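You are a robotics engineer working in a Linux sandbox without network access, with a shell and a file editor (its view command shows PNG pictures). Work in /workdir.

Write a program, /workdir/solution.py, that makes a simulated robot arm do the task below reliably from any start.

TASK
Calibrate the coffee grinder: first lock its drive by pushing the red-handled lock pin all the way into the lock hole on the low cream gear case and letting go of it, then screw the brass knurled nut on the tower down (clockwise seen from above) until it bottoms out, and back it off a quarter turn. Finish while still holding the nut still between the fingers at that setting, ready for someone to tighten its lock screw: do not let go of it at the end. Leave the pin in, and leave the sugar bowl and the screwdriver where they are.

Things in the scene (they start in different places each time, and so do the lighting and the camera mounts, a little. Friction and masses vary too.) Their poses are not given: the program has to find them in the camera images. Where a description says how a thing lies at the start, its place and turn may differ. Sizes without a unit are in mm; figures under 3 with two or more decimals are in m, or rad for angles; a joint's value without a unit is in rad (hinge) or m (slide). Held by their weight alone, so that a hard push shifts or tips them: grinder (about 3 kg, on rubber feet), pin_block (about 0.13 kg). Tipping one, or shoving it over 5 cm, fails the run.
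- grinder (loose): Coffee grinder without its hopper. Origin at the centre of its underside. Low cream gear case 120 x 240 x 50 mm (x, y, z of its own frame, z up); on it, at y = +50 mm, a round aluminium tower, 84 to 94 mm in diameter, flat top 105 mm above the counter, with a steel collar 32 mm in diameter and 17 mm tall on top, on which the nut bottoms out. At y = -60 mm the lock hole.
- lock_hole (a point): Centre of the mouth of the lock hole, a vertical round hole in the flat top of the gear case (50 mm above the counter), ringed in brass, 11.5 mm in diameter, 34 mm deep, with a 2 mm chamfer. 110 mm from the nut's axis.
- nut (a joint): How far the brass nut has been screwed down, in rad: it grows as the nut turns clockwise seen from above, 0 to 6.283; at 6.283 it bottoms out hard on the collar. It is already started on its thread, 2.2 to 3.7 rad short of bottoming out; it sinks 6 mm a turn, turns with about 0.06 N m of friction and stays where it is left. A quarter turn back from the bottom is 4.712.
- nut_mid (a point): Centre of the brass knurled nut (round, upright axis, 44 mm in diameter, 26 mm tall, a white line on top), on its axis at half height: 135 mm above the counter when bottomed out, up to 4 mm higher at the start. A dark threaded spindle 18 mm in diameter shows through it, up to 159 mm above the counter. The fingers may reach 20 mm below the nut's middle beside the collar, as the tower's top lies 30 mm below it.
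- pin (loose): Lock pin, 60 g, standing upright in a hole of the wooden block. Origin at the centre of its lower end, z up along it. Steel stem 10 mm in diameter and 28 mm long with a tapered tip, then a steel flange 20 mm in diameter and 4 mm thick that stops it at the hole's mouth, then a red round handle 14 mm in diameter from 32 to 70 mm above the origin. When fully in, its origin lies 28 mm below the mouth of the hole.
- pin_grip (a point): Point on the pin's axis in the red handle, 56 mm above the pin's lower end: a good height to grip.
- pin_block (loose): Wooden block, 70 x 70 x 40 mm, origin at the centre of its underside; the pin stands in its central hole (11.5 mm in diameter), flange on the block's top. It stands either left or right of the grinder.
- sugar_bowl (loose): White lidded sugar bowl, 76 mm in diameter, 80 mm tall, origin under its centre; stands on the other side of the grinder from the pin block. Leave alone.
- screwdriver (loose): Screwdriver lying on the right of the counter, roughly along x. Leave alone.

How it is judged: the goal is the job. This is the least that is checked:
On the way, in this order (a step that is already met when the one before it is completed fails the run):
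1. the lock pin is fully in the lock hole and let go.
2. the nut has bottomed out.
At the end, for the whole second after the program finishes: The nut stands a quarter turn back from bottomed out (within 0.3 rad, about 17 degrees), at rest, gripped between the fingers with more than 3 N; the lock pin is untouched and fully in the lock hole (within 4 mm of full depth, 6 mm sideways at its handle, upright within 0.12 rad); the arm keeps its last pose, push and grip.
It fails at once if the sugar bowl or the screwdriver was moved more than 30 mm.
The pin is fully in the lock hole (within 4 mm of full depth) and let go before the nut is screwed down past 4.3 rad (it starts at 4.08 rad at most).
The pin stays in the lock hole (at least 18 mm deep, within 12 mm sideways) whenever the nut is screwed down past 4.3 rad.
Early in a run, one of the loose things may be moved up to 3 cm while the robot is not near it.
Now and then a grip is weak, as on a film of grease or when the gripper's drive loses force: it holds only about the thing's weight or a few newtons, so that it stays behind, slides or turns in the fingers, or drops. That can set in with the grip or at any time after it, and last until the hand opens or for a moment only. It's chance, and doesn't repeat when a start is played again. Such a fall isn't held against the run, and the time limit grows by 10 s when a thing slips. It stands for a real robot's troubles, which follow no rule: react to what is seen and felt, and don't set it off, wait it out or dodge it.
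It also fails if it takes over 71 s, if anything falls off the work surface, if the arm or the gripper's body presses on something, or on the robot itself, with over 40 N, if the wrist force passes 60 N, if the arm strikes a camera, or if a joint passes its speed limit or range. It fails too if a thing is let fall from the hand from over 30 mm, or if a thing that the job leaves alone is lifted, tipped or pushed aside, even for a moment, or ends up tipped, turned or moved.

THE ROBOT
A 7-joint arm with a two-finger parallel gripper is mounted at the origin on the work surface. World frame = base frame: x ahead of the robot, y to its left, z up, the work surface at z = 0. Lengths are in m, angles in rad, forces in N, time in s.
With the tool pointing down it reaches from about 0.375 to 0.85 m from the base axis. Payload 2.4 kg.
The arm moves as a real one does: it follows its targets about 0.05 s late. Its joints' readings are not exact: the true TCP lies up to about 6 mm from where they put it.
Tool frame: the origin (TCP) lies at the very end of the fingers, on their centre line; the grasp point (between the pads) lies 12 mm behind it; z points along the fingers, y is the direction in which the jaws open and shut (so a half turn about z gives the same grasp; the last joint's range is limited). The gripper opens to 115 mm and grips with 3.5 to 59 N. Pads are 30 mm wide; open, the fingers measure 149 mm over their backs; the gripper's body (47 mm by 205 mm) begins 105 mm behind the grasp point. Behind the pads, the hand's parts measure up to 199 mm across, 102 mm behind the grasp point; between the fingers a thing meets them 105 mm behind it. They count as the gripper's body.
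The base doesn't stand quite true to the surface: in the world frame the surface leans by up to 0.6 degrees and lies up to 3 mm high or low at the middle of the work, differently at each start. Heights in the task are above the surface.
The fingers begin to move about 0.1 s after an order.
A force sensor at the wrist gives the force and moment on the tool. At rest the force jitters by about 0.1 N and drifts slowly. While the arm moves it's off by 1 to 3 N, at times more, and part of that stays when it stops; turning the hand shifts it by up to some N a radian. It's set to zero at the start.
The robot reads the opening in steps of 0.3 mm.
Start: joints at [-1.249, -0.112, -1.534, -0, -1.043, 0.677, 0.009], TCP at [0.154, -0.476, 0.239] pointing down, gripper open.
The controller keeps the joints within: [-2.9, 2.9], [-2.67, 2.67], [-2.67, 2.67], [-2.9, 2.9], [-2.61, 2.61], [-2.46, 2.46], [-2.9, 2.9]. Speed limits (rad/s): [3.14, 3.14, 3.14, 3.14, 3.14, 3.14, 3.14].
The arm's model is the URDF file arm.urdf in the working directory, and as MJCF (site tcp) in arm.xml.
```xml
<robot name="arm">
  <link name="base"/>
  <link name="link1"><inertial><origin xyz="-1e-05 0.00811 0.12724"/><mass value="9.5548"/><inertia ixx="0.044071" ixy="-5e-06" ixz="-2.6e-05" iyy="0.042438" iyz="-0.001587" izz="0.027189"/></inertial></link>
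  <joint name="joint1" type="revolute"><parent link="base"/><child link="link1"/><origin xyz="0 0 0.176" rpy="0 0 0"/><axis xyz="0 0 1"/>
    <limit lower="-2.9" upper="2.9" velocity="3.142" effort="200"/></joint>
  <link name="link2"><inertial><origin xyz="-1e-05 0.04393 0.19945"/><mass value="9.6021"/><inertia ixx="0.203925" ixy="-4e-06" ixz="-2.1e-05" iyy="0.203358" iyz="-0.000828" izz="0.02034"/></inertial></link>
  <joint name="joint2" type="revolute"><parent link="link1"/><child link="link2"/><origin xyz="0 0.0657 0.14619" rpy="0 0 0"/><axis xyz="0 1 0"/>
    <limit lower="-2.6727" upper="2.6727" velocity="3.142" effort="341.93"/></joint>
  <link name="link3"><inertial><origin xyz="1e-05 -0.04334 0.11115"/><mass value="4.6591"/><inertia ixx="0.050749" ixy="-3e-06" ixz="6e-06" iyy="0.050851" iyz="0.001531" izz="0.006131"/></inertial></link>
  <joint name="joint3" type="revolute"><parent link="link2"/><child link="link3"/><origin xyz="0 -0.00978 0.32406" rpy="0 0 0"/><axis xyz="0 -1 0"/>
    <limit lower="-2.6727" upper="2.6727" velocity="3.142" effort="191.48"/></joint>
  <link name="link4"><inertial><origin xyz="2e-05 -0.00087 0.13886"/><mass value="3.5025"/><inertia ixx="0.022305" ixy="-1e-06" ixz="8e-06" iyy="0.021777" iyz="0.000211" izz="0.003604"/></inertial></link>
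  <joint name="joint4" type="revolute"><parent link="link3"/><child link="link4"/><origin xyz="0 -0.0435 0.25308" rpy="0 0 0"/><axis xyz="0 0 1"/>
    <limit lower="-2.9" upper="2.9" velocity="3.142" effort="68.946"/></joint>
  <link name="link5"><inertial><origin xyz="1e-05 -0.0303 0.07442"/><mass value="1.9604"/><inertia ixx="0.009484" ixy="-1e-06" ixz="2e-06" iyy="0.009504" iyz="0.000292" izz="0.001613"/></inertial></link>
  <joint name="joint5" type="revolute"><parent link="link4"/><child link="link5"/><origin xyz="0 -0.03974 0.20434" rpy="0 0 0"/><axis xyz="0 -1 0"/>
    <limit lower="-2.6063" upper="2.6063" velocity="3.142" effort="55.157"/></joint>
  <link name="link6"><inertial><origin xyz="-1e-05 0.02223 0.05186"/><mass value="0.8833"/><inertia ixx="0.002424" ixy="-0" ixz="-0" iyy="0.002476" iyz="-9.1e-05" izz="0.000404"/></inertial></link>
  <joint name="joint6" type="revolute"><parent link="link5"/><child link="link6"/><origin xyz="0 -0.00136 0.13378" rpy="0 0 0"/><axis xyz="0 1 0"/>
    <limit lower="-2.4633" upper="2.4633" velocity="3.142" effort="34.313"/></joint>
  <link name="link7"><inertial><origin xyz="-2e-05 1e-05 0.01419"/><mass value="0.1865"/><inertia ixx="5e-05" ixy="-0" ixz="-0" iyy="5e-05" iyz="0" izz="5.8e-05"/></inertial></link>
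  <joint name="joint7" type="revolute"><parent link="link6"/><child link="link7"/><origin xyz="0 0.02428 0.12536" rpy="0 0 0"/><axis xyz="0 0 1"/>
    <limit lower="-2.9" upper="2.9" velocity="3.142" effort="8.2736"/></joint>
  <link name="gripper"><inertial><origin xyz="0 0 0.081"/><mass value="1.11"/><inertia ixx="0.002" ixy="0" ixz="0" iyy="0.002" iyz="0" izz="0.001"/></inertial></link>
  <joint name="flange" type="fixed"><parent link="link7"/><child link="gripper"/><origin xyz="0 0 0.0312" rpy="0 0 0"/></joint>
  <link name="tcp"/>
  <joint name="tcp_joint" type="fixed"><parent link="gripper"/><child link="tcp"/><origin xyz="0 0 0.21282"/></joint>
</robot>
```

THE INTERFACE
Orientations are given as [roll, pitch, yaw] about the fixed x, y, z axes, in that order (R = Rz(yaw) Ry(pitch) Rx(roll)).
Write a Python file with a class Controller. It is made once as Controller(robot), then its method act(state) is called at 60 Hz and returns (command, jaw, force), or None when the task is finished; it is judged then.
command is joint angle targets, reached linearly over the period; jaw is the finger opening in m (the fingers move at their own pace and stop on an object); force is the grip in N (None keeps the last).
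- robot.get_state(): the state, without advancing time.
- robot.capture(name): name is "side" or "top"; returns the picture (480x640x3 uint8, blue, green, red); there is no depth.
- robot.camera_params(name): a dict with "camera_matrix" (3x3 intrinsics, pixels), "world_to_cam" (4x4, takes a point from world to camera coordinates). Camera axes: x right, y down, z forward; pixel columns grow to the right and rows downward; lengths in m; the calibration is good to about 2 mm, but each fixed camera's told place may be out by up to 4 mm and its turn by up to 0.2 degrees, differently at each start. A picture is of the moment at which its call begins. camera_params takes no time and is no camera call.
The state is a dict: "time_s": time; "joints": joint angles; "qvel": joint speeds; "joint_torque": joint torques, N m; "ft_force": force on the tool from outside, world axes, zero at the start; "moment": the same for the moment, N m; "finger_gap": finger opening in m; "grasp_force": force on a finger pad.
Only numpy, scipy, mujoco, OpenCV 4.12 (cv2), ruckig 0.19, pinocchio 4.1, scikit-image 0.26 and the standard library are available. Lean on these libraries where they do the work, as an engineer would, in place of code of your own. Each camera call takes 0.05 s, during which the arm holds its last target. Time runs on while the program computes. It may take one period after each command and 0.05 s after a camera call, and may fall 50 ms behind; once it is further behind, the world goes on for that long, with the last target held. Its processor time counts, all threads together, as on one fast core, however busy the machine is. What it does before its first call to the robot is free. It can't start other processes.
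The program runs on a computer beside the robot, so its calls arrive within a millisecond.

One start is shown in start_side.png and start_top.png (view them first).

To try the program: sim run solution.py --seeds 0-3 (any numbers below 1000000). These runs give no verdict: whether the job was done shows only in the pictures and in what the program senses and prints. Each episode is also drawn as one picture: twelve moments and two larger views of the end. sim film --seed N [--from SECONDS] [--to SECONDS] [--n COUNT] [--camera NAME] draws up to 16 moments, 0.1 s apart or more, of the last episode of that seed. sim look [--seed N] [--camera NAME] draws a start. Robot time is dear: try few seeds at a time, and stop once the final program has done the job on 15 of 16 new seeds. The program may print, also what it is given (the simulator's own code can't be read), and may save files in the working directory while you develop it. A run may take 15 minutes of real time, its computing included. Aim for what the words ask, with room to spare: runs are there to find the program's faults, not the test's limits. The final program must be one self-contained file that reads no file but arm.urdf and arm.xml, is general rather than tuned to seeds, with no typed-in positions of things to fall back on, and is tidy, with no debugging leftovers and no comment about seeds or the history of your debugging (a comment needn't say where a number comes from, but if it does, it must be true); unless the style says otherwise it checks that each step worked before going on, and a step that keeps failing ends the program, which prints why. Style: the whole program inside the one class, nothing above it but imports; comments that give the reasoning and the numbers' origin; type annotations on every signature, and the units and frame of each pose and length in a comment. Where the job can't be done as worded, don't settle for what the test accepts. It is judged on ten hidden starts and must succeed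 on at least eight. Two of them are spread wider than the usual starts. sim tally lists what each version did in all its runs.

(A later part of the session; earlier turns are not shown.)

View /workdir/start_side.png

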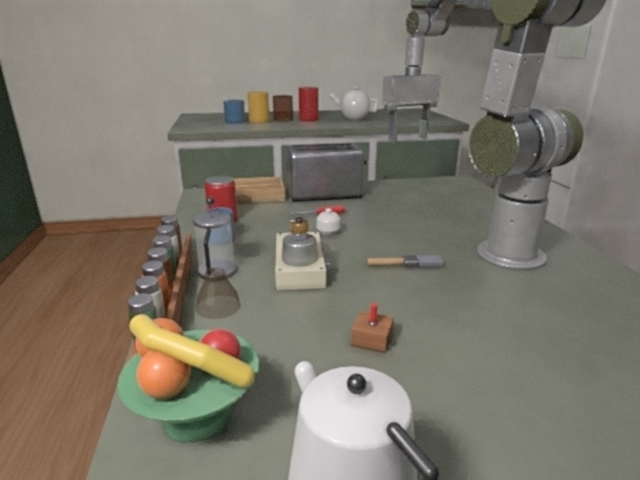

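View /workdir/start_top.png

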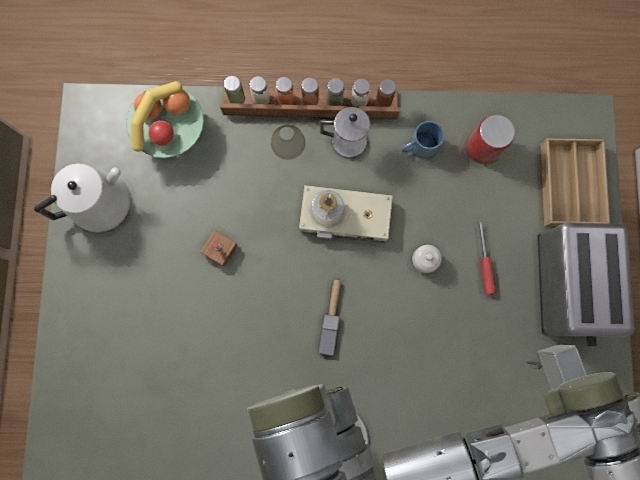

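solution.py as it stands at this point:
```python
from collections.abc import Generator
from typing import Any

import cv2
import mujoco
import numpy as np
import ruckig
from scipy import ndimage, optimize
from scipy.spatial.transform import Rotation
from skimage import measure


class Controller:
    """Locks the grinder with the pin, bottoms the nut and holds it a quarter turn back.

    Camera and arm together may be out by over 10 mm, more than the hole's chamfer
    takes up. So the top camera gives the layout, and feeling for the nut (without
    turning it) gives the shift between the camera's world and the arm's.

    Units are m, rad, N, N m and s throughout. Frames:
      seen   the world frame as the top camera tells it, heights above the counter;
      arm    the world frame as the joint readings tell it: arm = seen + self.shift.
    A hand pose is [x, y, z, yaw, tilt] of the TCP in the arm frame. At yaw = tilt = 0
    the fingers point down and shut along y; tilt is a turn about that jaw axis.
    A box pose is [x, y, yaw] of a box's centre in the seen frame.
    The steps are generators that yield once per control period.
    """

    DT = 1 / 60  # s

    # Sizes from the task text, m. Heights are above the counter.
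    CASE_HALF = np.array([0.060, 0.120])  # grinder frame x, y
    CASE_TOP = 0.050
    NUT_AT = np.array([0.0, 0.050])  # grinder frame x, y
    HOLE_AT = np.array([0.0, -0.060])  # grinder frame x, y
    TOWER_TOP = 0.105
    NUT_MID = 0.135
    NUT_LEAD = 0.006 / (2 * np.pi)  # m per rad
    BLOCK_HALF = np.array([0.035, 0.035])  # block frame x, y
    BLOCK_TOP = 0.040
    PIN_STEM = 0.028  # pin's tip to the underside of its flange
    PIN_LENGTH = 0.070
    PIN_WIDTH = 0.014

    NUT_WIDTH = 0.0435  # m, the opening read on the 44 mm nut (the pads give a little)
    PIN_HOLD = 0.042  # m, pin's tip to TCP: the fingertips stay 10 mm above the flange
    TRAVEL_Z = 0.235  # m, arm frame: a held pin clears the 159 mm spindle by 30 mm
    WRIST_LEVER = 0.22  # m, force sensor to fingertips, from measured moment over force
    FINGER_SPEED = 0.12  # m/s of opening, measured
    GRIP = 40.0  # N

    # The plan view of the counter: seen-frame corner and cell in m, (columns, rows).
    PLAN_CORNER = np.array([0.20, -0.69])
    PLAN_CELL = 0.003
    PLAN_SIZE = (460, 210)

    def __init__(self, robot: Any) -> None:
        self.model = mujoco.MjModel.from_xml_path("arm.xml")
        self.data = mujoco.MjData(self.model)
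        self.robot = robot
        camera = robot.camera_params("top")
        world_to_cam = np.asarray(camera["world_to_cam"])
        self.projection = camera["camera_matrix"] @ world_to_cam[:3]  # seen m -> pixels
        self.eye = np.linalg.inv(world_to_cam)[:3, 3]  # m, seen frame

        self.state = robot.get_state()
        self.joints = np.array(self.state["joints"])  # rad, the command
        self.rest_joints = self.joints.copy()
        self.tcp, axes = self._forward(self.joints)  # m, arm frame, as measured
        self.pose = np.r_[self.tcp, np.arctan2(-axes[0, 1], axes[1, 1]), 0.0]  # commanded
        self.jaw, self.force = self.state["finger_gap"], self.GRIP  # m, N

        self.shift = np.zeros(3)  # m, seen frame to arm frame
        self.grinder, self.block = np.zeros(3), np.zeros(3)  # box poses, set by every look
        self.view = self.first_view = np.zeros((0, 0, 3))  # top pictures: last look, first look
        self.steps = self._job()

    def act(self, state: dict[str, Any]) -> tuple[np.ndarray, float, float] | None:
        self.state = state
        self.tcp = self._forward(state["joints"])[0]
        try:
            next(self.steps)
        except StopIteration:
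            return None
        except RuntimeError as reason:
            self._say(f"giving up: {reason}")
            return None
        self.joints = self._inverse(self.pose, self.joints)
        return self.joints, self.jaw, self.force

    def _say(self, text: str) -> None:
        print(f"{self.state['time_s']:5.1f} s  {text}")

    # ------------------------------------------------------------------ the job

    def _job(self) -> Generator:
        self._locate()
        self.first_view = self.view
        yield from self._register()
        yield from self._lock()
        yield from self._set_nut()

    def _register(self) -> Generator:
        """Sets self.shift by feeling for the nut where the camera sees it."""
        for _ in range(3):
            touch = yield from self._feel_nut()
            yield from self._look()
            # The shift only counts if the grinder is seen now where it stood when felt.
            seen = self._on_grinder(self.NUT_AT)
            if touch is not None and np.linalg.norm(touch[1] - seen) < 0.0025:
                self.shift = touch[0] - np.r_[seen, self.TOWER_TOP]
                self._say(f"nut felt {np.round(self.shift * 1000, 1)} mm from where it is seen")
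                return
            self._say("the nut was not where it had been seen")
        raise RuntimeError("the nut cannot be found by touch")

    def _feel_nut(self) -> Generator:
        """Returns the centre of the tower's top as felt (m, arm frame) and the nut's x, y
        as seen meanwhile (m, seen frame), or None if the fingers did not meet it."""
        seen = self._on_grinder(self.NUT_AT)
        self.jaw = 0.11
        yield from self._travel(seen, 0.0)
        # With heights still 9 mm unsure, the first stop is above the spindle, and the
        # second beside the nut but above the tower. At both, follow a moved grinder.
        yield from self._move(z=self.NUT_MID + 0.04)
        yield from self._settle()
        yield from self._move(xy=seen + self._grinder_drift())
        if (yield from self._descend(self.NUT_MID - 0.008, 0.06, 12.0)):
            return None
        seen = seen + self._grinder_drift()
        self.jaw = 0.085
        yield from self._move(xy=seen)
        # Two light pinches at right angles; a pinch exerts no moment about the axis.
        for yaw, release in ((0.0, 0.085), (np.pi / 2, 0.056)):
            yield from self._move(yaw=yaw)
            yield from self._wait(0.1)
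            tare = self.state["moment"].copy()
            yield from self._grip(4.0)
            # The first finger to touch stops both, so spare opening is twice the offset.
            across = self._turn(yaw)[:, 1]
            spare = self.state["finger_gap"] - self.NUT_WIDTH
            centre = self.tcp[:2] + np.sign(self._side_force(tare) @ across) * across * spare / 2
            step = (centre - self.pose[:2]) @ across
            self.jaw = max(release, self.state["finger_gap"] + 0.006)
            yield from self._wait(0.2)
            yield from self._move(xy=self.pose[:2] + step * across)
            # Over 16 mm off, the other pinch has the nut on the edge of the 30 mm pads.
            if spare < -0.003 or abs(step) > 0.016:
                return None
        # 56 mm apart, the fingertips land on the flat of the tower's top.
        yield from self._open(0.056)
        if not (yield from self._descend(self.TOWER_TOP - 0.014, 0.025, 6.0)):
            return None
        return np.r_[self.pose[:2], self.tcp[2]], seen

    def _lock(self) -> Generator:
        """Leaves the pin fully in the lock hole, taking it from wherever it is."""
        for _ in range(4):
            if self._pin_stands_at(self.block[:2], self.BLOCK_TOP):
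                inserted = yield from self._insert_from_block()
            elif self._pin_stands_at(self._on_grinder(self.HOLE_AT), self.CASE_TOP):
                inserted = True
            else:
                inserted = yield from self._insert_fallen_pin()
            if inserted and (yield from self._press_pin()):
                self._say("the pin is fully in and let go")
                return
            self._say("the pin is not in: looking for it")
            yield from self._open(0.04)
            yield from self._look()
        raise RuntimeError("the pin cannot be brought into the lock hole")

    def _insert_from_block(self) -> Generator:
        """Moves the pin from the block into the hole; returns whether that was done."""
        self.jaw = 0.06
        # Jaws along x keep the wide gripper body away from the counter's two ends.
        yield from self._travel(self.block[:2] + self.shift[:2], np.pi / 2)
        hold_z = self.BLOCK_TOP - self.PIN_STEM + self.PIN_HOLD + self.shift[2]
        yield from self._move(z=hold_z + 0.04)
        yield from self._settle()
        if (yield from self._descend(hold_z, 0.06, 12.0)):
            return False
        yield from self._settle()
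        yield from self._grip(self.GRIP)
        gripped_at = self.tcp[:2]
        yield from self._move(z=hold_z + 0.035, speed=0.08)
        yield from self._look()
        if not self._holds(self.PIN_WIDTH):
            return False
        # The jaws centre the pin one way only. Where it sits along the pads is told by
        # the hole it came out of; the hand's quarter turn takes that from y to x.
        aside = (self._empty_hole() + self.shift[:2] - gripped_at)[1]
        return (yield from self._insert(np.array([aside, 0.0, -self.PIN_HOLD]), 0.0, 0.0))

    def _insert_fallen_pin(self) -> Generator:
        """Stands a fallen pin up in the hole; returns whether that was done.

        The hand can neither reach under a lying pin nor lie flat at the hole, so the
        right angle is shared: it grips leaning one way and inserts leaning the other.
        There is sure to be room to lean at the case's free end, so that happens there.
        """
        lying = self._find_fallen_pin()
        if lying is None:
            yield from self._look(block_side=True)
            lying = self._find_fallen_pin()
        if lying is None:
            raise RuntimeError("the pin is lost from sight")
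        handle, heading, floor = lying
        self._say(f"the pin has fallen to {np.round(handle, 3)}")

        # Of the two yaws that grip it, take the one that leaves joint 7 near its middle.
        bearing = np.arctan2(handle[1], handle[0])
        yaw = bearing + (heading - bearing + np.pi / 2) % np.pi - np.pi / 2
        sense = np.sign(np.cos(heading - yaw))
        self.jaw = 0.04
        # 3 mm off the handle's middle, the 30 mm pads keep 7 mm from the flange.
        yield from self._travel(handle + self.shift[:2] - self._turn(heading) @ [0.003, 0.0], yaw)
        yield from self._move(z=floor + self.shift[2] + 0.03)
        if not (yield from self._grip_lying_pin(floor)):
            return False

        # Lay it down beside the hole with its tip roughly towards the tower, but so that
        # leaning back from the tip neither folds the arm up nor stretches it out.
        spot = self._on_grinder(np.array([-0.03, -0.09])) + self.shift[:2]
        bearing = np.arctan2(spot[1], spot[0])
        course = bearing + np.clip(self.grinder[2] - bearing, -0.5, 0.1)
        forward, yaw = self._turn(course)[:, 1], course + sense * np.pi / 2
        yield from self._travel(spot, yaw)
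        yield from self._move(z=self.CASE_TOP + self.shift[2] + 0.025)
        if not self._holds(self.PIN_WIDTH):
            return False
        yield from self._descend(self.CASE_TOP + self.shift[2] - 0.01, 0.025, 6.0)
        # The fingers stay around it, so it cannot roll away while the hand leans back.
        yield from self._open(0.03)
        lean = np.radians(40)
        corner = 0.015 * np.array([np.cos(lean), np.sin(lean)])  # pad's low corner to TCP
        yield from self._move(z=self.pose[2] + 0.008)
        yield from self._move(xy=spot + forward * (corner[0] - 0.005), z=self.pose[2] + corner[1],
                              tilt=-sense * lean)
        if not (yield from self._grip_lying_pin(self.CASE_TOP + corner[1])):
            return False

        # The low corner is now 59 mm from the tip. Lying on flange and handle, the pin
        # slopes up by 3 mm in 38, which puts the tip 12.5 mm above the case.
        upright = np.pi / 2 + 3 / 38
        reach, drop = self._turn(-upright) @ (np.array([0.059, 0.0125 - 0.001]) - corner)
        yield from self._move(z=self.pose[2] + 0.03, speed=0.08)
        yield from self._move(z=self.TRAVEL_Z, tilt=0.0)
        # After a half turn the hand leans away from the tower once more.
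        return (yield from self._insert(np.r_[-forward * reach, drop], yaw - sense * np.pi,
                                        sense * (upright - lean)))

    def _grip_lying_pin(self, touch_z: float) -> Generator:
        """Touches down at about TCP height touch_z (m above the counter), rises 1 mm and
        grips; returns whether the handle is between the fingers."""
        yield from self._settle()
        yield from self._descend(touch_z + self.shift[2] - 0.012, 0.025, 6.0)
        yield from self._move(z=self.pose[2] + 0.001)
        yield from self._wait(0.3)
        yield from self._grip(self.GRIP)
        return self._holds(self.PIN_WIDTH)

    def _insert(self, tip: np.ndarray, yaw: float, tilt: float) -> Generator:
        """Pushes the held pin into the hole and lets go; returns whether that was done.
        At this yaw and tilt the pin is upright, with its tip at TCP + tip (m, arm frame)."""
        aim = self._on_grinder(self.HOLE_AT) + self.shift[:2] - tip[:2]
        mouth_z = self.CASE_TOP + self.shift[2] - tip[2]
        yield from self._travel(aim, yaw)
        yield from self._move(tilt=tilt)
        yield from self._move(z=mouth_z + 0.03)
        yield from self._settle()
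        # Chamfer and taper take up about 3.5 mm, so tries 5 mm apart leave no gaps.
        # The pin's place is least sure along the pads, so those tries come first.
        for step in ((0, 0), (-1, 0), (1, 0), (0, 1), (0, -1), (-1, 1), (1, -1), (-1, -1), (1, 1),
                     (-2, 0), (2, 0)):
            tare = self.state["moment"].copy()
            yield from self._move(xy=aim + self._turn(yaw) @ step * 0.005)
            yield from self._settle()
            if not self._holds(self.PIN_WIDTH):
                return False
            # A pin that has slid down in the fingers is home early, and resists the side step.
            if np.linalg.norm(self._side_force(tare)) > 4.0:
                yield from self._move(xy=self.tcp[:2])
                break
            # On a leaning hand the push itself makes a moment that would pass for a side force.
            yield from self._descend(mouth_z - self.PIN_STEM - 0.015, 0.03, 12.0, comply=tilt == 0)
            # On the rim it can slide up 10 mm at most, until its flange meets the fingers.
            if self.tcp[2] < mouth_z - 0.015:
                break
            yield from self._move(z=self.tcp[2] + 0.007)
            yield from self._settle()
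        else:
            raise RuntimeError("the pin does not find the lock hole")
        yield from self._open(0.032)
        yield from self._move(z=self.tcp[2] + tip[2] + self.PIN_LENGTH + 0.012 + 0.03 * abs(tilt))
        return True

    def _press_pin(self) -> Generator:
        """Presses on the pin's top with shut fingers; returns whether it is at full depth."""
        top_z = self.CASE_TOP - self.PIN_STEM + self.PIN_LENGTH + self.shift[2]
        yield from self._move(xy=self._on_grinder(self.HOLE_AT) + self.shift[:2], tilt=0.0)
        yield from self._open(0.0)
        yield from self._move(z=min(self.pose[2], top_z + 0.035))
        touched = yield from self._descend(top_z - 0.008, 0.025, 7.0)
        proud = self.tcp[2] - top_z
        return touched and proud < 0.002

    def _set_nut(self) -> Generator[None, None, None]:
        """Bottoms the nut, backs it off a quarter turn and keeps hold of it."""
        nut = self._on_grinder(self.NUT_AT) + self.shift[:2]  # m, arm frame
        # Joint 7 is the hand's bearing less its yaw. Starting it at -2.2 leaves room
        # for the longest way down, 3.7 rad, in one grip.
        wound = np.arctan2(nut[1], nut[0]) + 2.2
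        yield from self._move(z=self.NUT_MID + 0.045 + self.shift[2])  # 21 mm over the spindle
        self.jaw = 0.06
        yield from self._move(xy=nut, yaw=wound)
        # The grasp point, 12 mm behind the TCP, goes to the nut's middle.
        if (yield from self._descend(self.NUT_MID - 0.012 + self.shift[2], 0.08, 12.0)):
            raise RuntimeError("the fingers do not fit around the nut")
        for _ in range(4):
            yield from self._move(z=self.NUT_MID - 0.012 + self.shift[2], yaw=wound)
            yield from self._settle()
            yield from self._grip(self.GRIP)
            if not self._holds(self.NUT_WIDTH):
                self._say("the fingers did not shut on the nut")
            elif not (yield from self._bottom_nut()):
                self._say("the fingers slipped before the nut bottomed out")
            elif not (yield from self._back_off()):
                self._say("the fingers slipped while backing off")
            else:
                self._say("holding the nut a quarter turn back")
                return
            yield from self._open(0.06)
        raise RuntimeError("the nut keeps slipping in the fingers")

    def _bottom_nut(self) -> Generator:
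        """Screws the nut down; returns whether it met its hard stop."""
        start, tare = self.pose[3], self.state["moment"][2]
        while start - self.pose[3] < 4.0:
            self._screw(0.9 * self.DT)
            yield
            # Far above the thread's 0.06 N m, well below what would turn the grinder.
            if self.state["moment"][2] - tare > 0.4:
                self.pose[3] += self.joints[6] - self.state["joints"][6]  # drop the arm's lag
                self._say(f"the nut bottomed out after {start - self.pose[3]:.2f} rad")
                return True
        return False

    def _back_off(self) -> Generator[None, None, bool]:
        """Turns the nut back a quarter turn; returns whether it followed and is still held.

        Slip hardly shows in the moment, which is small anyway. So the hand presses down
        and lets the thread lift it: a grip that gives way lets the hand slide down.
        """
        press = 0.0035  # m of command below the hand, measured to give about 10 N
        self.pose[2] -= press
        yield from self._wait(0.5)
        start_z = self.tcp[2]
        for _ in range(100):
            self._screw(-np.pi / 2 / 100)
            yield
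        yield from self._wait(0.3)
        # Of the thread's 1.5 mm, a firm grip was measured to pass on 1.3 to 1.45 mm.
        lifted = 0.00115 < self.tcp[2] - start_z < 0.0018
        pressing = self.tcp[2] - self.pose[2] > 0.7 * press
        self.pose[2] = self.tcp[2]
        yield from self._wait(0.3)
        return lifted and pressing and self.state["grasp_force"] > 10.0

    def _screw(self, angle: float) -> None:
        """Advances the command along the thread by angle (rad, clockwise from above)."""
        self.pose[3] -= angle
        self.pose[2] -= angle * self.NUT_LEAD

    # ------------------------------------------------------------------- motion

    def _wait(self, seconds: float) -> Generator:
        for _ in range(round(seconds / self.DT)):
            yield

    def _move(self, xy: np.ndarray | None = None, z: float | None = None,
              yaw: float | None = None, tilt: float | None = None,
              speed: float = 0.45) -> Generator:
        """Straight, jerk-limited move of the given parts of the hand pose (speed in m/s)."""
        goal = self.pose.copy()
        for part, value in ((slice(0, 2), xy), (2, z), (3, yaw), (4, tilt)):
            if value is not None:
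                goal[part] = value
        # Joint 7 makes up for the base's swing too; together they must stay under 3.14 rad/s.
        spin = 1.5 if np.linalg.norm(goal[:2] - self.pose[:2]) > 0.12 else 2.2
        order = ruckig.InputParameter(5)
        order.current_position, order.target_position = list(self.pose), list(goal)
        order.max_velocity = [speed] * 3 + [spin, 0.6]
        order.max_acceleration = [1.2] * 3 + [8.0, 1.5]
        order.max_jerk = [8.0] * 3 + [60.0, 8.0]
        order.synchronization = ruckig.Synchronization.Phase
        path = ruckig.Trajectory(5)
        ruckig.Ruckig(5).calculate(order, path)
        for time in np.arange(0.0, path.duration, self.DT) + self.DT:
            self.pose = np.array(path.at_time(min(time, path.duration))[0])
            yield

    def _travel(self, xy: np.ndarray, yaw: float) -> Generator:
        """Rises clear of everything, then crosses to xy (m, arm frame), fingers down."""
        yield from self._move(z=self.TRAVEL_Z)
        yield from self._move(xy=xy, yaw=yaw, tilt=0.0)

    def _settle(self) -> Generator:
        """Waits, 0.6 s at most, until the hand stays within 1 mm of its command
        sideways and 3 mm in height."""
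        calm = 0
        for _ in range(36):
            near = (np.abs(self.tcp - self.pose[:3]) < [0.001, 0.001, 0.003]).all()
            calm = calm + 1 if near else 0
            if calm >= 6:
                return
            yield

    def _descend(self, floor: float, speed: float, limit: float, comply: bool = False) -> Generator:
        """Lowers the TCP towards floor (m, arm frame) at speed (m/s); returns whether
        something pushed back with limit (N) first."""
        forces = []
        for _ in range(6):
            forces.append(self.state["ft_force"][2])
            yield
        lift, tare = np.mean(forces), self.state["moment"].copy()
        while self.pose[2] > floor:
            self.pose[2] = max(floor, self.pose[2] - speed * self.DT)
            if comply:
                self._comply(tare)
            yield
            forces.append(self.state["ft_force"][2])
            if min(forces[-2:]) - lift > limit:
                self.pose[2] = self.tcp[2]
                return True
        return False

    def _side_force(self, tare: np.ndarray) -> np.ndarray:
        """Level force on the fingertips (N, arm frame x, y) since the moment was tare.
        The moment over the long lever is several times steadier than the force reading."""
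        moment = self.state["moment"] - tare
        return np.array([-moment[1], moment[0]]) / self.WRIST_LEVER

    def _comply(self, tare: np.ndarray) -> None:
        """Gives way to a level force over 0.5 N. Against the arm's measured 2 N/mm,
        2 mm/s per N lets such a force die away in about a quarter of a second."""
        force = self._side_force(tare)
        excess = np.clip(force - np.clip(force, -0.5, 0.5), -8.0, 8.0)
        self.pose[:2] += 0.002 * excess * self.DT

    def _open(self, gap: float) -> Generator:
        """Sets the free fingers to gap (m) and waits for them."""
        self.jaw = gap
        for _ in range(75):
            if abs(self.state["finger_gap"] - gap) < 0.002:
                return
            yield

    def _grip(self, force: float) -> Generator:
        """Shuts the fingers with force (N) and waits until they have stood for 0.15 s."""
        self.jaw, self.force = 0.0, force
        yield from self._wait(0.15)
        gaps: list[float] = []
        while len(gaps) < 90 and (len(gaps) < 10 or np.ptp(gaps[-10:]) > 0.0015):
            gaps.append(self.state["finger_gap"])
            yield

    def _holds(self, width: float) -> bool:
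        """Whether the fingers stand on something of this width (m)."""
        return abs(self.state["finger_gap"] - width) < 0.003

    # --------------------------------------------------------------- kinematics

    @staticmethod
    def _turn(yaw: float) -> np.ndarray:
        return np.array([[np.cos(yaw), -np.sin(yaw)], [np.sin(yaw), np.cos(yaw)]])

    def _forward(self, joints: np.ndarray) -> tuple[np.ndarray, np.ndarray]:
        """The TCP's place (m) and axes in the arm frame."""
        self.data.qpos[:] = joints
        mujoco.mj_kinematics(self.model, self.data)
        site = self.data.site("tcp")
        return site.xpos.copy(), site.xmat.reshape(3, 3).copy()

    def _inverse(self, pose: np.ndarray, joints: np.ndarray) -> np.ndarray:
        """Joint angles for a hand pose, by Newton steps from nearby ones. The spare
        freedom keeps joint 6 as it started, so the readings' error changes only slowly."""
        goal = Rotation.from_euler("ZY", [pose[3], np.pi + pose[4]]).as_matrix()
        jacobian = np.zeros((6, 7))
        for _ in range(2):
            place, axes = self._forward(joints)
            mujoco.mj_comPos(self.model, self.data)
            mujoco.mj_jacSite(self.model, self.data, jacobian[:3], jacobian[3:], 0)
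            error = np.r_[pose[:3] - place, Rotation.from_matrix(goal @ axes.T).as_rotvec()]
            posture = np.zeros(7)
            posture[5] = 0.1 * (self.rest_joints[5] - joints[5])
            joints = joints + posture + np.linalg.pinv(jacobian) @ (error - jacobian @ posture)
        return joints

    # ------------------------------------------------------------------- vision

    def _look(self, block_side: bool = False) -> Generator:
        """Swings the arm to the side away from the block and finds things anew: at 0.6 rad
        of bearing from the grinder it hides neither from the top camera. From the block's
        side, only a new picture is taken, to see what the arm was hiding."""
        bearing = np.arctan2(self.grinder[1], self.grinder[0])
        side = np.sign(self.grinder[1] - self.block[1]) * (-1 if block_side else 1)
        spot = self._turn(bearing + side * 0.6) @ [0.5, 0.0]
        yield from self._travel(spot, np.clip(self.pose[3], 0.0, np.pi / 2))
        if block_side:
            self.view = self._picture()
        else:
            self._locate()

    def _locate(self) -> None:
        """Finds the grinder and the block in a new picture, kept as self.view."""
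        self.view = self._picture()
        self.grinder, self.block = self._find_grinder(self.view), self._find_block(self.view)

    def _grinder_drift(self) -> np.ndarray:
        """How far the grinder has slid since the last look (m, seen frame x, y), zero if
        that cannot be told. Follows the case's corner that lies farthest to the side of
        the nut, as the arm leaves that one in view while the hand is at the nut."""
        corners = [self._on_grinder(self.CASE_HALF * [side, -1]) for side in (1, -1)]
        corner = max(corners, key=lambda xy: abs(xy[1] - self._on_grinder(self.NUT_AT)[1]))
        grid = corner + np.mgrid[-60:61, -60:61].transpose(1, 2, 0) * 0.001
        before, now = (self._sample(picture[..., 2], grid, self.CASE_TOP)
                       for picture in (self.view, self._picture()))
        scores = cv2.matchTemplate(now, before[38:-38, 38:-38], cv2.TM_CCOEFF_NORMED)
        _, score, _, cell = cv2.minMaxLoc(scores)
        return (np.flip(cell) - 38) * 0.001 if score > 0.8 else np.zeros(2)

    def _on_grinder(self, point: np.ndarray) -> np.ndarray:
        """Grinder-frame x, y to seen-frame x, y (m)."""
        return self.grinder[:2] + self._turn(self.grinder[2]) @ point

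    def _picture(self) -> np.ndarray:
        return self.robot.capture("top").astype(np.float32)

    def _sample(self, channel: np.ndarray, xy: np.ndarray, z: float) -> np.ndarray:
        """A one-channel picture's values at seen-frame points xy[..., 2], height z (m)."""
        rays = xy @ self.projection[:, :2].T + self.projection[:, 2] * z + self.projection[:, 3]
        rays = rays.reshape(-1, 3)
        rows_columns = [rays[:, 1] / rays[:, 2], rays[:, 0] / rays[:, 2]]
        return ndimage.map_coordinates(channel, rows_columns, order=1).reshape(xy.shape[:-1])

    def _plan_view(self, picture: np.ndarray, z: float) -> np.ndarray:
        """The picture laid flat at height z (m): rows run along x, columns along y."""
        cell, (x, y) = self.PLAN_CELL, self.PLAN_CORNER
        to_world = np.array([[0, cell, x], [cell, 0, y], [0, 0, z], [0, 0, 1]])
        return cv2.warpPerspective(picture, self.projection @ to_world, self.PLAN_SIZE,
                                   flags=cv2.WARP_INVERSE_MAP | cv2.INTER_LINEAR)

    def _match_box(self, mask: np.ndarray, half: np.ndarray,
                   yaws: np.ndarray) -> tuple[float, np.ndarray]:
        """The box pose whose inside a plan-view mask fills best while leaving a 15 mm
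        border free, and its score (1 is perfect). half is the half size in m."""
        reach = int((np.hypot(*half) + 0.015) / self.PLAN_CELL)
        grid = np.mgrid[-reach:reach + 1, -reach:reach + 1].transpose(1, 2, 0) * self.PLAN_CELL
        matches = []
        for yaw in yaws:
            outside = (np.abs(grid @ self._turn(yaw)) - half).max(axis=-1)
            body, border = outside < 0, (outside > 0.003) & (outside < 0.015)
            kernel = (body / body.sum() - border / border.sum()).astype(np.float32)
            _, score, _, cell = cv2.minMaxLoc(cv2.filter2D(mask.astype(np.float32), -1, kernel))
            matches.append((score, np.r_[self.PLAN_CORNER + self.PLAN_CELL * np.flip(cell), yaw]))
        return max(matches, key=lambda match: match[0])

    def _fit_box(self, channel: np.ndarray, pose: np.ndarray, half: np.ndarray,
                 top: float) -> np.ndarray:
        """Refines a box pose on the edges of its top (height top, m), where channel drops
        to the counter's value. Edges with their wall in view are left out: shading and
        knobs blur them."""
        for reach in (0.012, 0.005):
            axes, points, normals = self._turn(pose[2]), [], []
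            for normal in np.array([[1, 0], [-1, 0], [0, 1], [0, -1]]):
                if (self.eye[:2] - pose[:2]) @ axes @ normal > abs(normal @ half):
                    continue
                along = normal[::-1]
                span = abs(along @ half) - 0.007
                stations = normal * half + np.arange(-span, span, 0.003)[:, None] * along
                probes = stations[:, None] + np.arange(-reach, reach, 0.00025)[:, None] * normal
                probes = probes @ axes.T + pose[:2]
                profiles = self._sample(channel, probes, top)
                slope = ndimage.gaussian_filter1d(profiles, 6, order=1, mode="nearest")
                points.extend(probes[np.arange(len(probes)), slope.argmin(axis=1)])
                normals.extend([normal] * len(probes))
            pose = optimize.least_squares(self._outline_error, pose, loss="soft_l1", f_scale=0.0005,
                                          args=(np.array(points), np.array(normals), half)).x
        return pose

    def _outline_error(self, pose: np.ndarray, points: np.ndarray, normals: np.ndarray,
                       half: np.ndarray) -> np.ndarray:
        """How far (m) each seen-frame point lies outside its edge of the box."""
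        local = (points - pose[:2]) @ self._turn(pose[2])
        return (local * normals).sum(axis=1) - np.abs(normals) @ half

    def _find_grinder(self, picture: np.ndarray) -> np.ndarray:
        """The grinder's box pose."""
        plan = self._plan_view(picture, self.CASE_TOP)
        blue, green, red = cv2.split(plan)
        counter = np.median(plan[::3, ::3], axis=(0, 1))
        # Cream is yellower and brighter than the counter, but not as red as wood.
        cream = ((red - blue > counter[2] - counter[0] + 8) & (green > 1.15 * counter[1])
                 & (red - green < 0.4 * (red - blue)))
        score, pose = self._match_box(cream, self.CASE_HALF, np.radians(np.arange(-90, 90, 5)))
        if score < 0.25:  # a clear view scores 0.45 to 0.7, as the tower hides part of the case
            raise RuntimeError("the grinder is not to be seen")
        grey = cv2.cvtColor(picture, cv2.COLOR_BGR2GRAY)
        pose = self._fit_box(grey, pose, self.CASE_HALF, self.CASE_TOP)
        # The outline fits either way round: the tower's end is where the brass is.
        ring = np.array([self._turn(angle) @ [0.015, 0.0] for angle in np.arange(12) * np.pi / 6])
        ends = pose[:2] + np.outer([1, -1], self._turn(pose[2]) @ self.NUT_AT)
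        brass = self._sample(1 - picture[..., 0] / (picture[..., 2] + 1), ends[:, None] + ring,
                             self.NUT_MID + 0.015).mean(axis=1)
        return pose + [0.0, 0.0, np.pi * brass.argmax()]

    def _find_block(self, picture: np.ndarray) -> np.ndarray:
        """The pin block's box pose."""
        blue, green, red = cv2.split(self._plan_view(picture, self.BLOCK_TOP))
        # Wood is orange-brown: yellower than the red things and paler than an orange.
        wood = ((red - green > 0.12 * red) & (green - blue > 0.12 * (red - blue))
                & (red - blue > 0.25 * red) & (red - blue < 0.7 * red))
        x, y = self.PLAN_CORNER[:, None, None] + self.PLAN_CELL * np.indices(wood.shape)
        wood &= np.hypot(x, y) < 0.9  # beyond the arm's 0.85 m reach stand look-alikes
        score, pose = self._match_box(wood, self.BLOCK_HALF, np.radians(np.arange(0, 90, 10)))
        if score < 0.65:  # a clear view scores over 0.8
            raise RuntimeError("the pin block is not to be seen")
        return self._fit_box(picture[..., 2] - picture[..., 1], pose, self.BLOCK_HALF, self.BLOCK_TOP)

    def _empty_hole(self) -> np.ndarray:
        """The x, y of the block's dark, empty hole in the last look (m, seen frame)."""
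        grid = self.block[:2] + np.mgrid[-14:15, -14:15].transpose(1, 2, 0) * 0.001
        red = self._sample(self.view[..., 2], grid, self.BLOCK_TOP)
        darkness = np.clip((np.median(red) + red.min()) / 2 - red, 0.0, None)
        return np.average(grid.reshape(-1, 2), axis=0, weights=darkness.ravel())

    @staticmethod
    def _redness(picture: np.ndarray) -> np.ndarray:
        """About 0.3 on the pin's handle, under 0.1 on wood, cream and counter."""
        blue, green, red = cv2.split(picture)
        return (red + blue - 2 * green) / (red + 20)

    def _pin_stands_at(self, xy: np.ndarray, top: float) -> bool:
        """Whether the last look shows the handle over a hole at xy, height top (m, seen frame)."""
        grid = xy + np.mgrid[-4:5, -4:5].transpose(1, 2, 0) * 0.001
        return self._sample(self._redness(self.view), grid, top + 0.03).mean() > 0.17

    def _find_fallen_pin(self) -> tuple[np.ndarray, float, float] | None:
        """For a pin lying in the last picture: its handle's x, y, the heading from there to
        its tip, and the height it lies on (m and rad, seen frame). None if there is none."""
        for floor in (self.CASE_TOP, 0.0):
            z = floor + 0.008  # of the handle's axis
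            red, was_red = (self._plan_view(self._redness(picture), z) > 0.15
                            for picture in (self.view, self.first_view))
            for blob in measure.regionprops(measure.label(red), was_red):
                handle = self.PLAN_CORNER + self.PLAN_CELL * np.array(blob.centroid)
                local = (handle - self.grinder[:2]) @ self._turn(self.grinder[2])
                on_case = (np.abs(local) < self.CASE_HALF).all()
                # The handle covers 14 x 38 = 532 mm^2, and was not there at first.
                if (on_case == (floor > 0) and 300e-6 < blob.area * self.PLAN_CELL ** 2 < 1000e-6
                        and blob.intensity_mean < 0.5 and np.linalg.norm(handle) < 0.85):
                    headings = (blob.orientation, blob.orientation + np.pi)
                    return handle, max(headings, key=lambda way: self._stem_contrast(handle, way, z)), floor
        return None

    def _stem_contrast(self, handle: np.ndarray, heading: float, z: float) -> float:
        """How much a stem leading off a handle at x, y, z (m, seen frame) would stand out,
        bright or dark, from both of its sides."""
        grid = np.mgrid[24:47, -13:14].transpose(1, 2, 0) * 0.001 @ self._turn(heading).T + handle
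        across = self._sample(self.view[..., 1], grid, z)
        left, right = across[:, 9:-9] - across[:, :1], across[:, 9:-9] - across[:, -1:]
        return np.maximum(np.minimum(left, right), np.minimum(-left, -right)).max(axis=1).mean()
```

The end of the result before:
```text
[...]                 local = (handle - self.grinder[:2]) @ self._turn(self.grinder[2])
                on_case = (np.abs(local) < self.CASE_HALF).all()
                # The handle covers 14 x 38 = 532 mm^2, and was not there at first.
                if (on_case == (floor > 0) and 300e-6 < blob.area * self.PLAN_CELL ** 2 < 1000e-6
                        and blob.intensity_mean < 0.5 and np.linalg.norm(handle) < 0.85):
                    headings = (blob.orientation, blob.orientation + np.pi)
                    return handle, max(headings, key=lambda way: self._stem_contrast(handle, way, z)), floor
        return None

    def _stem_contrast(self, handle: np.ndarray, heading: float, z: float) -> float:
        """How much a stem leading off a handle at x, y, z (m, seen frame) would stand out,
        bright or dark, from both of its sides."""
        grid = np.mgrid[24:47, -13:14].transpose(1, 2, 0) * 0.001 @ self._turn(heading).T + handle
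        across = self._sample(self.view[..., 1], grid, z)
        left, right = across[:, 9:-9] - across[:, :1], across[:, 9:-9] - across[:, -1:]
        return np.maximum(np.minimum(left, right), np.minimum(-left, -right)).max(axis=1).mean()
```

```bash
cd /workdir; cat > e6.py <<'E'
exec(open('ed.py').read())
rep('''    FINGER_SPEED = 0.12  # m/s of opening, measured
''','')
rep("GRIP = 40.0  # N","GRIP = 40.0  # N: holds the nut against its stop with room to spare")
rep("clears the 159 mm spindle by 30 mm","clears the 159 mm spindle by 34 mm")
body('_insert_fallen_pin','''
    def _insert_fallen_pin(self) -> Generator[None, None, bool]:
        """Picks a fallen pin up and puts it into the hole; returns whether that was done."""
        lying = self._find_fallen_pin()
        if lying is None:
            yield from self._look(block_side=True)
            lying = self._find_fallen_pin()
        if lying is None:
            raise RuntimeError("the pin is lost from sight")
        handle, heading, floor = lying  # m, rad, m; seen frame
        self._say(f"the pin has fallen to {np.round(handle, 3)} m")
        # Of the two yaws that grip it, take the one that leaves joint 7 near its middle.
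        bearing = np.arctan2(handle[1], handle[0])
        yaw = bearing + (heading - bearing + np.pi / 2) % np.pi - np.pi / 2
        self.jaw = 0.04
        # 3 mm off the handle's middle (54 mm from the tip), the pads clear the flange by 7 mm.
        yield from self._travel(handle + self.shift[:2] - self._turn(heading) @ [0.003, 0.0], yaw)
        yield from self._move(z=floor + self.shift[2] + 0.03)
        if not (yield from self._grip_lying_pin(floor)):
            return False
        return (yield from self._stand_pin_up(np.sign(np.cos(heading - yaw))))

    def _stand_pin_up(self, sense: float) -> Generator[None, None, bool]:
        """Inserts a pin held level, its tip along (sense 1) or against (-1) the hand's yaw;
        returns whether that was done.

        The hand can neither lie flat on the counter nor flat at the hole, so the right
        angle is shared: it grips anew leaning one way and inserts leaning the other.
        There is sure to be room to lean at the case's free end, so that happens there.
        """
        # Lay it down beside the hole with its tip roughly towards the tower, but so that
        # leaning back from the tip neither folds the arm up nor stretches it out.
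        spot = self._on_grinder(self.HOLE_AT - 0.03) + self.shift[:2]  # m, arm frame
        bearing = np.arctan2(spot[1], spot[0])
        course = bearing + np.clip(self.grinder[2] - bearing, -0.5, 0.1)
        forward, yaw = self._turn(course)[:, 1], course + sense * np.pi / 2
        yield from self._travel(spot, yaw)
        yield from self._move(z=self.CASE_TOP + self.shift[2] + 0.025)
        if not self._holds(self.PIN_WIDTH):
            return False
        yield from self._descend(self.CASE_TOP + self.shift[2] - 0.01, 0.025, 6.0)

        # The fingers stay around it, so it cannot roll away while the hand leans back.
        yield from self._open(0.03)
        lean = np.radians(40)
        # From the 30 mm pad's low corner to the TCP: m forward, m up.
        corner = 0.015 * np.array([np.cos(lean), np.sin(lean)])
        yield from self._move(z=self.pose[2] + 0.008)
        yield from self._move(xy=spot + forward * (corner[0] - 0.005), z=self.pose[2] + corner[1],
                              tilt=-sense * lean)
        if not (yield from self._grip_lying_pin(self.CASE_TOP + corner[1])):
            return False
        yield from self._move(z=self.pose[2] + 0.03, speed=0.08)
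        yield from self._move(z=self.TRAVEL_Z, tilt=0.0)

        # Lying on flange and handle the pin sloped up by 3 mm in 38, so its tip is 59 mm
        # forward of that corner and 11.5 mm above it. Swing that vector upright.
        upright = np.pi / 2 + 3 / 38
        ahead, up = self._turn(-upright) @ (np.array([0.059, 0.0115]) - corner)  # m from the TCP
        # After a half turn the hand leans away from the tower once more.
        return (yield from self._insert(np.r_[-forward * ahead, up], yaw - sense * np.pi,
                                        sense * (upright - lean)))
''')
rep("mouth_z - 0.015:","mouth_z - 0.018:")
rep('''        yield from self._move(z=self.tcp[2] + tip[2] + self.PIN_LENGTH + 0.012 + 0.03 * abs(tilt))
''','''        # Rise 15 mm clear of the pin's top, and more for a leaning hand's low corner.
        yield from self._move(z=self.tcp[2] + tip[2] + self.PIN_LENGTH + 0.015 + 0.02 * abs(tilt))
''')
rep('''- tip[:2]
''','''- tip[:2]  # m, arm frame
''')
rep('''self.shift[2] - tip[2]
''','''self.shift[2] - tip[2]  # m, arm frame: TCP with tip at the mouth
''')
rep('''self.PIN_HOLD + self.shift[2]
        yield from self._move(z=hold_z + 0.04)''','''self.PIN_HOLD + self.shift[2]  # m, arm frame
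        yield from self._move(z=hold_z + 0.04)  # 12 mm above the pin's top''')
rep("gripped_at = self.tcp[:2]","gripped_at = self.tcp[:2]  # m, arm frame")
rep("hold_z + 0.035, speed=0.08)","hold_z + 0.035, speed=0.08)  # slowly until the stem is out")
rep("- gripped_at)[1]","- gripped_at)[1]  # m")
rep('''self.PIN_LENGTH + self.shift[2]
''','''self.PIN_LENGTH + self.shift[2]  # m, arm frame
''')
rep('''        proud = self.tcp[2] - top_z
        return touched and proud < 0.002''','''        # A seated pin was measured to read 0 to 2 mm low, so this allows about 3 mm.
        return touched and self.tcp[2] - top_z < 0.002''')
rep('''        seen = self._on_grinder(self.NUT_AT)
        self.jaw = 0.11''','''        seen = self._on_grinder(self.NUT_AT)  # m, seen frame
        self.jaw = 0.11''')
rep('''            seen = self._on_grinder(self.NUT_AT)
''','''            seen = self._on_grinder(self.NUT_AT)  # m, seen frame
''')
rep("a pinch exerts no moment about the axis.","a pinch does not turn a round nut.")
rep("            centre = self.tcp[:2] + np.sign(self._side_force(tare) @ across) * across * spare / 2\n            step = (centre - self.pose[:2]) @ across\n",
"""            pulled = np.sign(self._side_force(tare) @ across)
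            step = (self.tcp[:2] - self.pose[:2]) @ across + pulled * spare / 2  # m along across
""")
rep("spare = self.state[\"finger_gap\"] - self.NUT_WIDTH","spare = self.state[\"finger_gap\"] - self.NUT_WIDTH  # m")
rep("Over 16 mm off, the other pinch has the nut on the edge of the 30 mm pads.","Much over 15 mm off, the other pinch has the nut on the edge of the 30 mm pads.")
rep("@ [0.5, 0.0]\n","@ [0.5, 0.0]  # m, arm frame, well within reach\n")
rep('''        grid = corner + np.mgrid''','''        # A 45 mm patch on a 1 mm grid, sought 38 mm each way: things move by 30 mm at most.
        grid = corner + np.mgrid''')
rep('''                if (on_case == (floor > 0) and 300e-6 < blob.area * self.PLAN_CELL ** 2 < 1000e-6
                        and blob.intensity_mean < 0.5 and np.linalg.norm(handle) < 0.85):
                    headings = (blob.orientation, blob.orientation + np.pi)
                    return handle, max(headings, key=lambda way: self._stem_contrast(handle, way, z)), floor
''','''                if (on_case == (floor > 0) and 300e-6 < blob.area * self.PLAN_CELL ** 2 < 1000e-6
                        and blob.intensity_mean < 0.5 and 0.3 < np.linalg.norm(handle) < 0.85):
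                    heading = max(blob.orientation, blob.orientation + np.pi,
                                  key=lambda way: self._stem_contrast(handle, way, z))
                    return handle, heading, floor
''')
rep('''        grid = np.mgrid[24:47, -13:14].transpose(1, 2, 0) * 0.001 @ self._turn(heading).T + handle
        across = self._sample(self.view[..., 1], grid, z)''','''        # The stem lies 23 to 51 mm ahead of the handle's middle; its sides are taken 13 mm out.
        grid = np.mgrid[24:47, -13:14].transpose(1, 2, 0) * 0.001
        across = self._sample(self.view[..., 1], handle + grid @ self._turn(heading).T, z)''')
rep('''        return self._fit_box(picture[..., 2] - picture[..., 1], pose, self.BLOCK_HALF, self.BLOCK_TOP)''','''        warmth = picture[..., 2] - picture[..., 1]  # wood and counter may be equally bright
        return self._fit_box(warmth, pose, self.BLOCK_HALF, self.BLOCK_TOP)''')
rep("for reach in (0.012, 0.005):","for reach in (0.012, 0.005):  # m searched to either side of an edge: coarse, then fine")
rep("        # The outline fits either way round: the tower's end is where the brass is.\n","        # The outline fits either way round: the tower's end is where the nut's brass top\n        # shows, 15 mm from its axis.\n")
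rep('''    def _descend(self, floor: float, speed: float, limit: float, comply: bool = False) -> Generator:
        """Lowers the TCP towards floor (m, arm frame) at speed (m/s); returns whether
        something pushed back with limit (N) first."""
        forces = []
''','''    def _descend(self, floor: float, speed: float, limit: float,
                 comply: bool = False) -> Generator[None, None, bool]:
        """Lowers the TCP towards floor (m, arm frame) at speed (m/s); returns whether
        something pushed back with limit (N) first. The force reading wanders, so it is
        zeroed first, and a limit must be twice the 3 N that motion adds."""
        forces: list[float] = []
''')
rep('''hand pose (speed in m/s)."""''','''hand pose (m and rad, arm
        frame) at up to speed (m/s)."""''')
rep('''        for _ in range(100):
            self._screw(-np.pi / 2 / 100)''','''        for _ in range(100):  # about the pace of screwing down
            self._screw(-np.pi / 2 / 100)''')
rep("start_z = self.tcp[2]\n","start_z = self.tcp[2]  # m, arm frame\n")
rep("while start - self.pose[3] < 4.0:","while start - self.pose[3] < 4.0:  # rad; the stop is 3.7 away at most")
rep('''    def _turn(yaw: float) -> np.ndarray:
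''','''    def _turn(yaw: float) -> np.ndarray:
        """The 2 x 2 matrix that turns x, y anticlockwise by yaw (rad)."""
''')
rep('''    def _feel_nut(self) -> Generator:''','''    def _feel_nut(self) -> Generator[None, None, tuple[np.ndarray, np.ndarray] | None]:''')
for n in('_insert_from_block','_grip_lying_pin','_insert','_press_pin','_bottom_nut'):
    s,k=re.subn(r'(def '+n+r'\([^)]*\) -> )Generator:',r'\1Generator[None, None, bool]:',s); assert k==1,n
s=s.replace('-> Generator:','-> Generator[None, None, None]:')
done()
E
python e6.py; awk 'length>102{print FILENAME": "FNR}' solution.py; sed -n '/def _press_pin/,/def _descend/p' solution.py
cat > faulttail.py <<'E'

_B2=Controller
class Controller(_B2):
    looks=0; done=()
    MODE=open('/workdir/MODE').read().split()
    def _look(s,**kw):
        s.looks+=1; n=0; k=int(s.eye[0]*1e6)%40+65
        for _ in super()._look(**kw):
            n+=1
            if 'drop' in s.MODE and n==k and s.looks==2: s.jaw=.03
            yield
    def _descend(s,*a,**k):
        r=yield from super()._descend(*a,**k)
        if a[1]==.03: s._say(f"DEV seat {(s.tcp-np.r_[s._on_grinder(s.HOLE_AT),.064]-s.shift)*1e3} yaw {s.pose[3]:.2f}")
        return r
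    def _grip(s,f):
        yield from super()._grip(f)
        if 'stay' in s.MODE and f>10 and 'stay' not in s.done: s.done+=('stay',); s.jaw=.0155
    def slip(s,g,name,a,b):
        first=name in s.MODE and name not in s.done; s.done+=(name,); n=0
        while True:
            try: next(g)
            except StopIteration as e: return e.value
            n+=1
            if first and n==a: s.jaw=.0446
            if first and n==b: s.jaw=0.
            yield
    def _bottom_nut(s): return (yield from s.slip(super()._bottom_nut(),'screw',60,999))
    def _back_off(s): return (yield from s.slip(super()._back_off(),'back',70,82))
E
cat solution.py devtail.py faulttail.py > dev2.py; echo drop > MODE; sim run dev2.py --seeds 14,15 | grep -v -e scores -e printed; echo stay screw back > MODE;  sim run dev2.py --seeds 16 | grep -v -e scores -e printed
```

```text
    def _press_pin(self) -> Generator[None, None, bool]:
        """Presses on the pin's top with shut fingers; returns whether it is at full depth."""
        top_z = self.CASE_TOP - self.PIN_STEM + self.PIN_LENGTH + self.shift[2]  # m, arm frame
        yield from self._move(xy=self._on_grinder(self.HOLE_AT) + self.shift[:2], tilt=0.0)
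        yield from self._open(0.0)
        yield from self._move(z=min(self.pose[2], top_z + 0.035))
        touched = yield from self._descend(top_z - 0.008, 0.025, 7.0)
        # A seated pin was measured to read 0 to 2 mm low, so this allows about 3 mm.
        return touched and self.tcp[2] - top_z < 0.002

    def _set_nut(self) -> Generator[None, None, None]:
        """Bottoms the nut, backs it off a quarter turn and keeps hold of it."""
        nut = self._on_grinder(self.NUT_AT) + self.shift[:2]  # m, arm frame
        # Joint 7 is the hand's bearing less its yaw. Starting it at -2.2 leaves room
        # for the longest way down, 3.7 rad, in one grip.
        wound = np.arctan2(nut[1], nut[0]) + 2.2
        yield from self._move(z=self.NUT_MID + 0.045 + self.shift[2])  # 21 mm over the spindle
        self.jaw = 0.06
        yield from self._move(xy=nut, yaw=wound)
        # The grasp point, 12 mm behind the TCP, goes to the nut's middle.
        if (yield from self._descend(self.NUT_MID - 0.012 + self.shift[2], 0.08, 12.0)):
            raise RuntimeError("the fingers do not fit around the nut")
        for _ in range(4):
            yield from self._move(z=self.NUT_MID - 0.012 + self.shift[2], yaw=wound)
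            yield from self._settle()
            yield from self._grip(self.GRIP)
            if not self._holds(self.NUT_WIDTH):
                self._say("the fingers did not shut on the nut")
            elif not (yield from self._bottom_nut()):
                self._say("the fingers slipped before the nut bottomed out")
            elif not (yield from self._back_off()):
                self._say("the fingers slipped while backing off")
            else:
                self._say("holding the nut a quarter turn back")
                return
            yield from self._open(0.06)
        raise RuntimeError("the nut keeps slipping in the fingers")

    def _bottom_nut(self) -> Generator[None, None, bool]:
        """Screws the nut down; returns whether it met its hard stop."""
        start, tare = self.pose[3], self.state["moment"][2]
        while start - self.pose[3] < 4.0:  # rad; the stop is 3.7 away at most
            self._screw(0.9 * self.DT)
            yield
            # Far above the thread's 0.06 N m, well below what would turn the grinder.
            if self.state["moment"][2] - tare > 0.4:
                self.pose[3] += self.joints[6] - self.state["joints"][6]  # drop the arm's lag
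                self._say(f"the nut bottomed out after {start - self.pose[3]:.2f} rad")
                return True
        return False

    def _back_off(self) -> Generator[None, None, bool]:
        """Turns the nut back a quarter turn; returns whether it followed and is still held.

        Slip hardly shows in the moment, which is small anyway. So the hand presses down
        and lets the thread lift it: a grip that gives way lets the hand slide down.
        """
        press = 0.0035  # m of command below the hand, measured to give about 10 N
        self.pose[2] -= press
        yield from self._wait(0.5)
        start_z = self.tcp[2]  # m, arm frame
        for _ in range(100):  # about the pace of screwing down
            self._screw(-np.pi / 2 / 100)
            yield
        yield from self._wait(0.3)
        # Of the thread's 1.5 mm, a firm grip was measured to pass on 1.3 to 1.45 mm.
        lifted = 0.00115 < self.tcp[2] - start_z < 0.0018
        pressing = self.tcp[2] - self.pose[2] > 0.7 * press
        self.pose[2] = self.tcp[2]
        yield from self._wait(0.3)
        return lifted and pressing and self.state["grasp_force"] > 10.0

    def _screw(self, angle: float) -> None:
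        """Advances the command along the thread by angle (rad, clockwise from above)."""
        self.pose[3] -= angle
        self.pose[2] -= angle * self.NUT_LEAD

    # ------------------------------------------------------------------- motion

    def _wait(self, seconds: float) -> Generator[None, None, None]:
        for _ in range(round(seconds / self.DT)):
            yield

    def _move(self, xy: np.ndarray | None = None, z: float | None = None,
              yaw: float | None = None, tilt: float | None = None,
              speed: float = 0.45) -> Generator[None, None, None]:
        """Straight, jerk-limited move of the given parts of the hand pose (m and rad, arm
        frame) at up to speed (m/s)."""
        goal = self.pose.copy()
        for part, value in ((slice(0, 2), xy), (2, z), (3, yaw), (4, tilt)):
            if value is not None:
                goal[part] = value
        # Joint 7 makes up for the base's swing too; together they must stay under 3.14 rad/s.
        spin = 1.5 if np.linalg.norm(goal[:2] - self.pose[:2]) > 0.12 else 2.2
        order = ruckig.InputParameter(5)
        order.current_position, order.target_position = list(self.pose), list(goal)
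        order.max_velocity = [speed] * 3 + [spin, 0.6]
        order.max_acceleration = [1.2] * 3 + [8.0, 1.5]
        order.max_jerk = [8.0] * 3 + [60.0, 8.0]
        order.synchronization = ruckig.Synchronization.Phase
        path = ruckig.Trajectory(5)
        ruckig.Ruckig(5).calculate(order, path)
        for time in np.arange(0.0, path.duration, self.DT) + self.DT:
            self.pose = np.array(path.at_time(min(time, path.duration))[0])
            yield

    def _travel(self, xy: np.ndarray, yaw: float) -> Generator[None, None, None]:
        """Rises clear of everything, then crosses to xy (m, arm frame), fingers down."""
        yield from self._move(z=self.TRAVEL_Z)
        yield from self._move(xy=xy, yaw=yaw, tilt=0.0)

    def _settle(self) -> Generator[None, None, None]:
        """Waits, 0.6 s at most, until the hand stays within 1 mm of its command
        sideways and 3 mm in height."""
        calm = 0
        for _ in range(36):
            near = (np.abs(self.tcp - self.pose[:3]) < [0.001, 0.001, 0.003]).all()
            calm = calm + 1 if near else 0
            if calm >= 6:
                return
            yield

    def _descend(self, floor: float, speed: float, limit: float,
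seed 14: stopped at 71.00 s: out of time (71.0 s, 0.57 s of it while the program computed)
  peaks (forces smoothed over 0.04 s; joint_speed as a share of its limit): {'wrist_N': 22.11, 'joint_speed': 0.7}
    id 3d4f0
     12.0 s  DEV grinder moved [21.1 -5.3 -0.6]
     12.0 s  nut felt [-2.7 -4.6 -3.4] mm from where it is seen
     19.5 s  the pin is not in: looking for it
     19.9 s  the pin has fallen to [0.69 0.19] m
     43.0 s  DEV seat [-0.14 -0.48 38.98] yaw 1.74
     45.0 s  DEV seat [ 0.96 -5.97 39.37] yaw 1.74
     47.5 s  DEV seat [ 0.48  3.47 11.7 ] yaw 1.74
     52.8 s  the pin is fully in and let go
     58.8 s  the nut bottomed out after 2.77 rad
     61.6 s  the fingers slipped while backing off
     65.3 s  the nut bottomed out after 1.56 rad
     68.1 s  holding the nut a quarter turn back
     69.1 s  DEV end grip 40.0
seed 15: stopped at 71.00 s: out of time (71.0 s, 0.54 s of it while the program computed)
  peaks (forces smoothed over 0.04 s; joint_speed as a share of its limit): {'wrist_N': 20.22, 'joint_speed': 0.7}
    id 0a7ca
     12.0 s  DEV grinder moved [19.4 15.9 -0.6]
     12.0 s  nut felt [-2.9 -5.7 -4. ] mm from where it is seen
     19.6 s  the pin is not in: looking for it
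     20.0 s  the pin has fallen to [0.37 0.26] m
     42.9 s  DEV seat [ 0.31 -0.04 38.14] yaw 1.13
     44.7 s  DEV seat [-2.39 -5.2  38.27] yaw 1.13
     47.3 s  DEV seat [ 2.42  4.02 10.84] yaw 1.13
     52.7 s  the pin is fully in and let go
     59.0 s  the nut bottomed out after 2.87 rad
     61.8 s  the fingers slipped while backing off
     65.6 s  the nut bottomed out after 1.57 rad
     68.4 s  holding the nut a quarter turn back
     69.4 s  DEV end grip 40.0
seed 14 drawn, picture: /workdir/pics/film_39_14.png
seed 15 drawn, picture: /workdir/pics/film_39_15.png
2 run
seed 16: ran (70.31 s, 0.74 s of it while the program computed)
  peaks (forces smoothed over 0.04 s; joint_speed as a share of its limit): {'wrist_N': 23.83, 'joint_speed': 0.7}
    id 4e59a
     11.4 s  DEV grinder moved [ -7.  -17.4  -0.4]
     11.4 s  nut felt [-3.6  2.1 -0.3] mm from where it is seen
     24.2 s  DEV seat [  3.77   0.12 -13.65] yaw 0.00
     26.2 s  the pin is not in: looking for it
     40.9 s  DEV seat [0.66 0.16 0.19] yaw 0.00
     43.0 s  the pin is fully in and let go
     51.2 s  the fingers slipped before the nut bottomed out
     56.5 s  the nut bottomed out after 1.84 rad
     59.2 s  the fingers slipped while backing off
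     62.2 s  the nut bottomed out after 1.38 rad
     65.0 s  holding the nut a quarter turn back
     66.0 s  DEV end grip 40.0
     68.8 s  DEV nut line now 4.70 (want 4.71)
seed 16 drawn, picture: /workdir/pics/film_40_16.png
1 run
```

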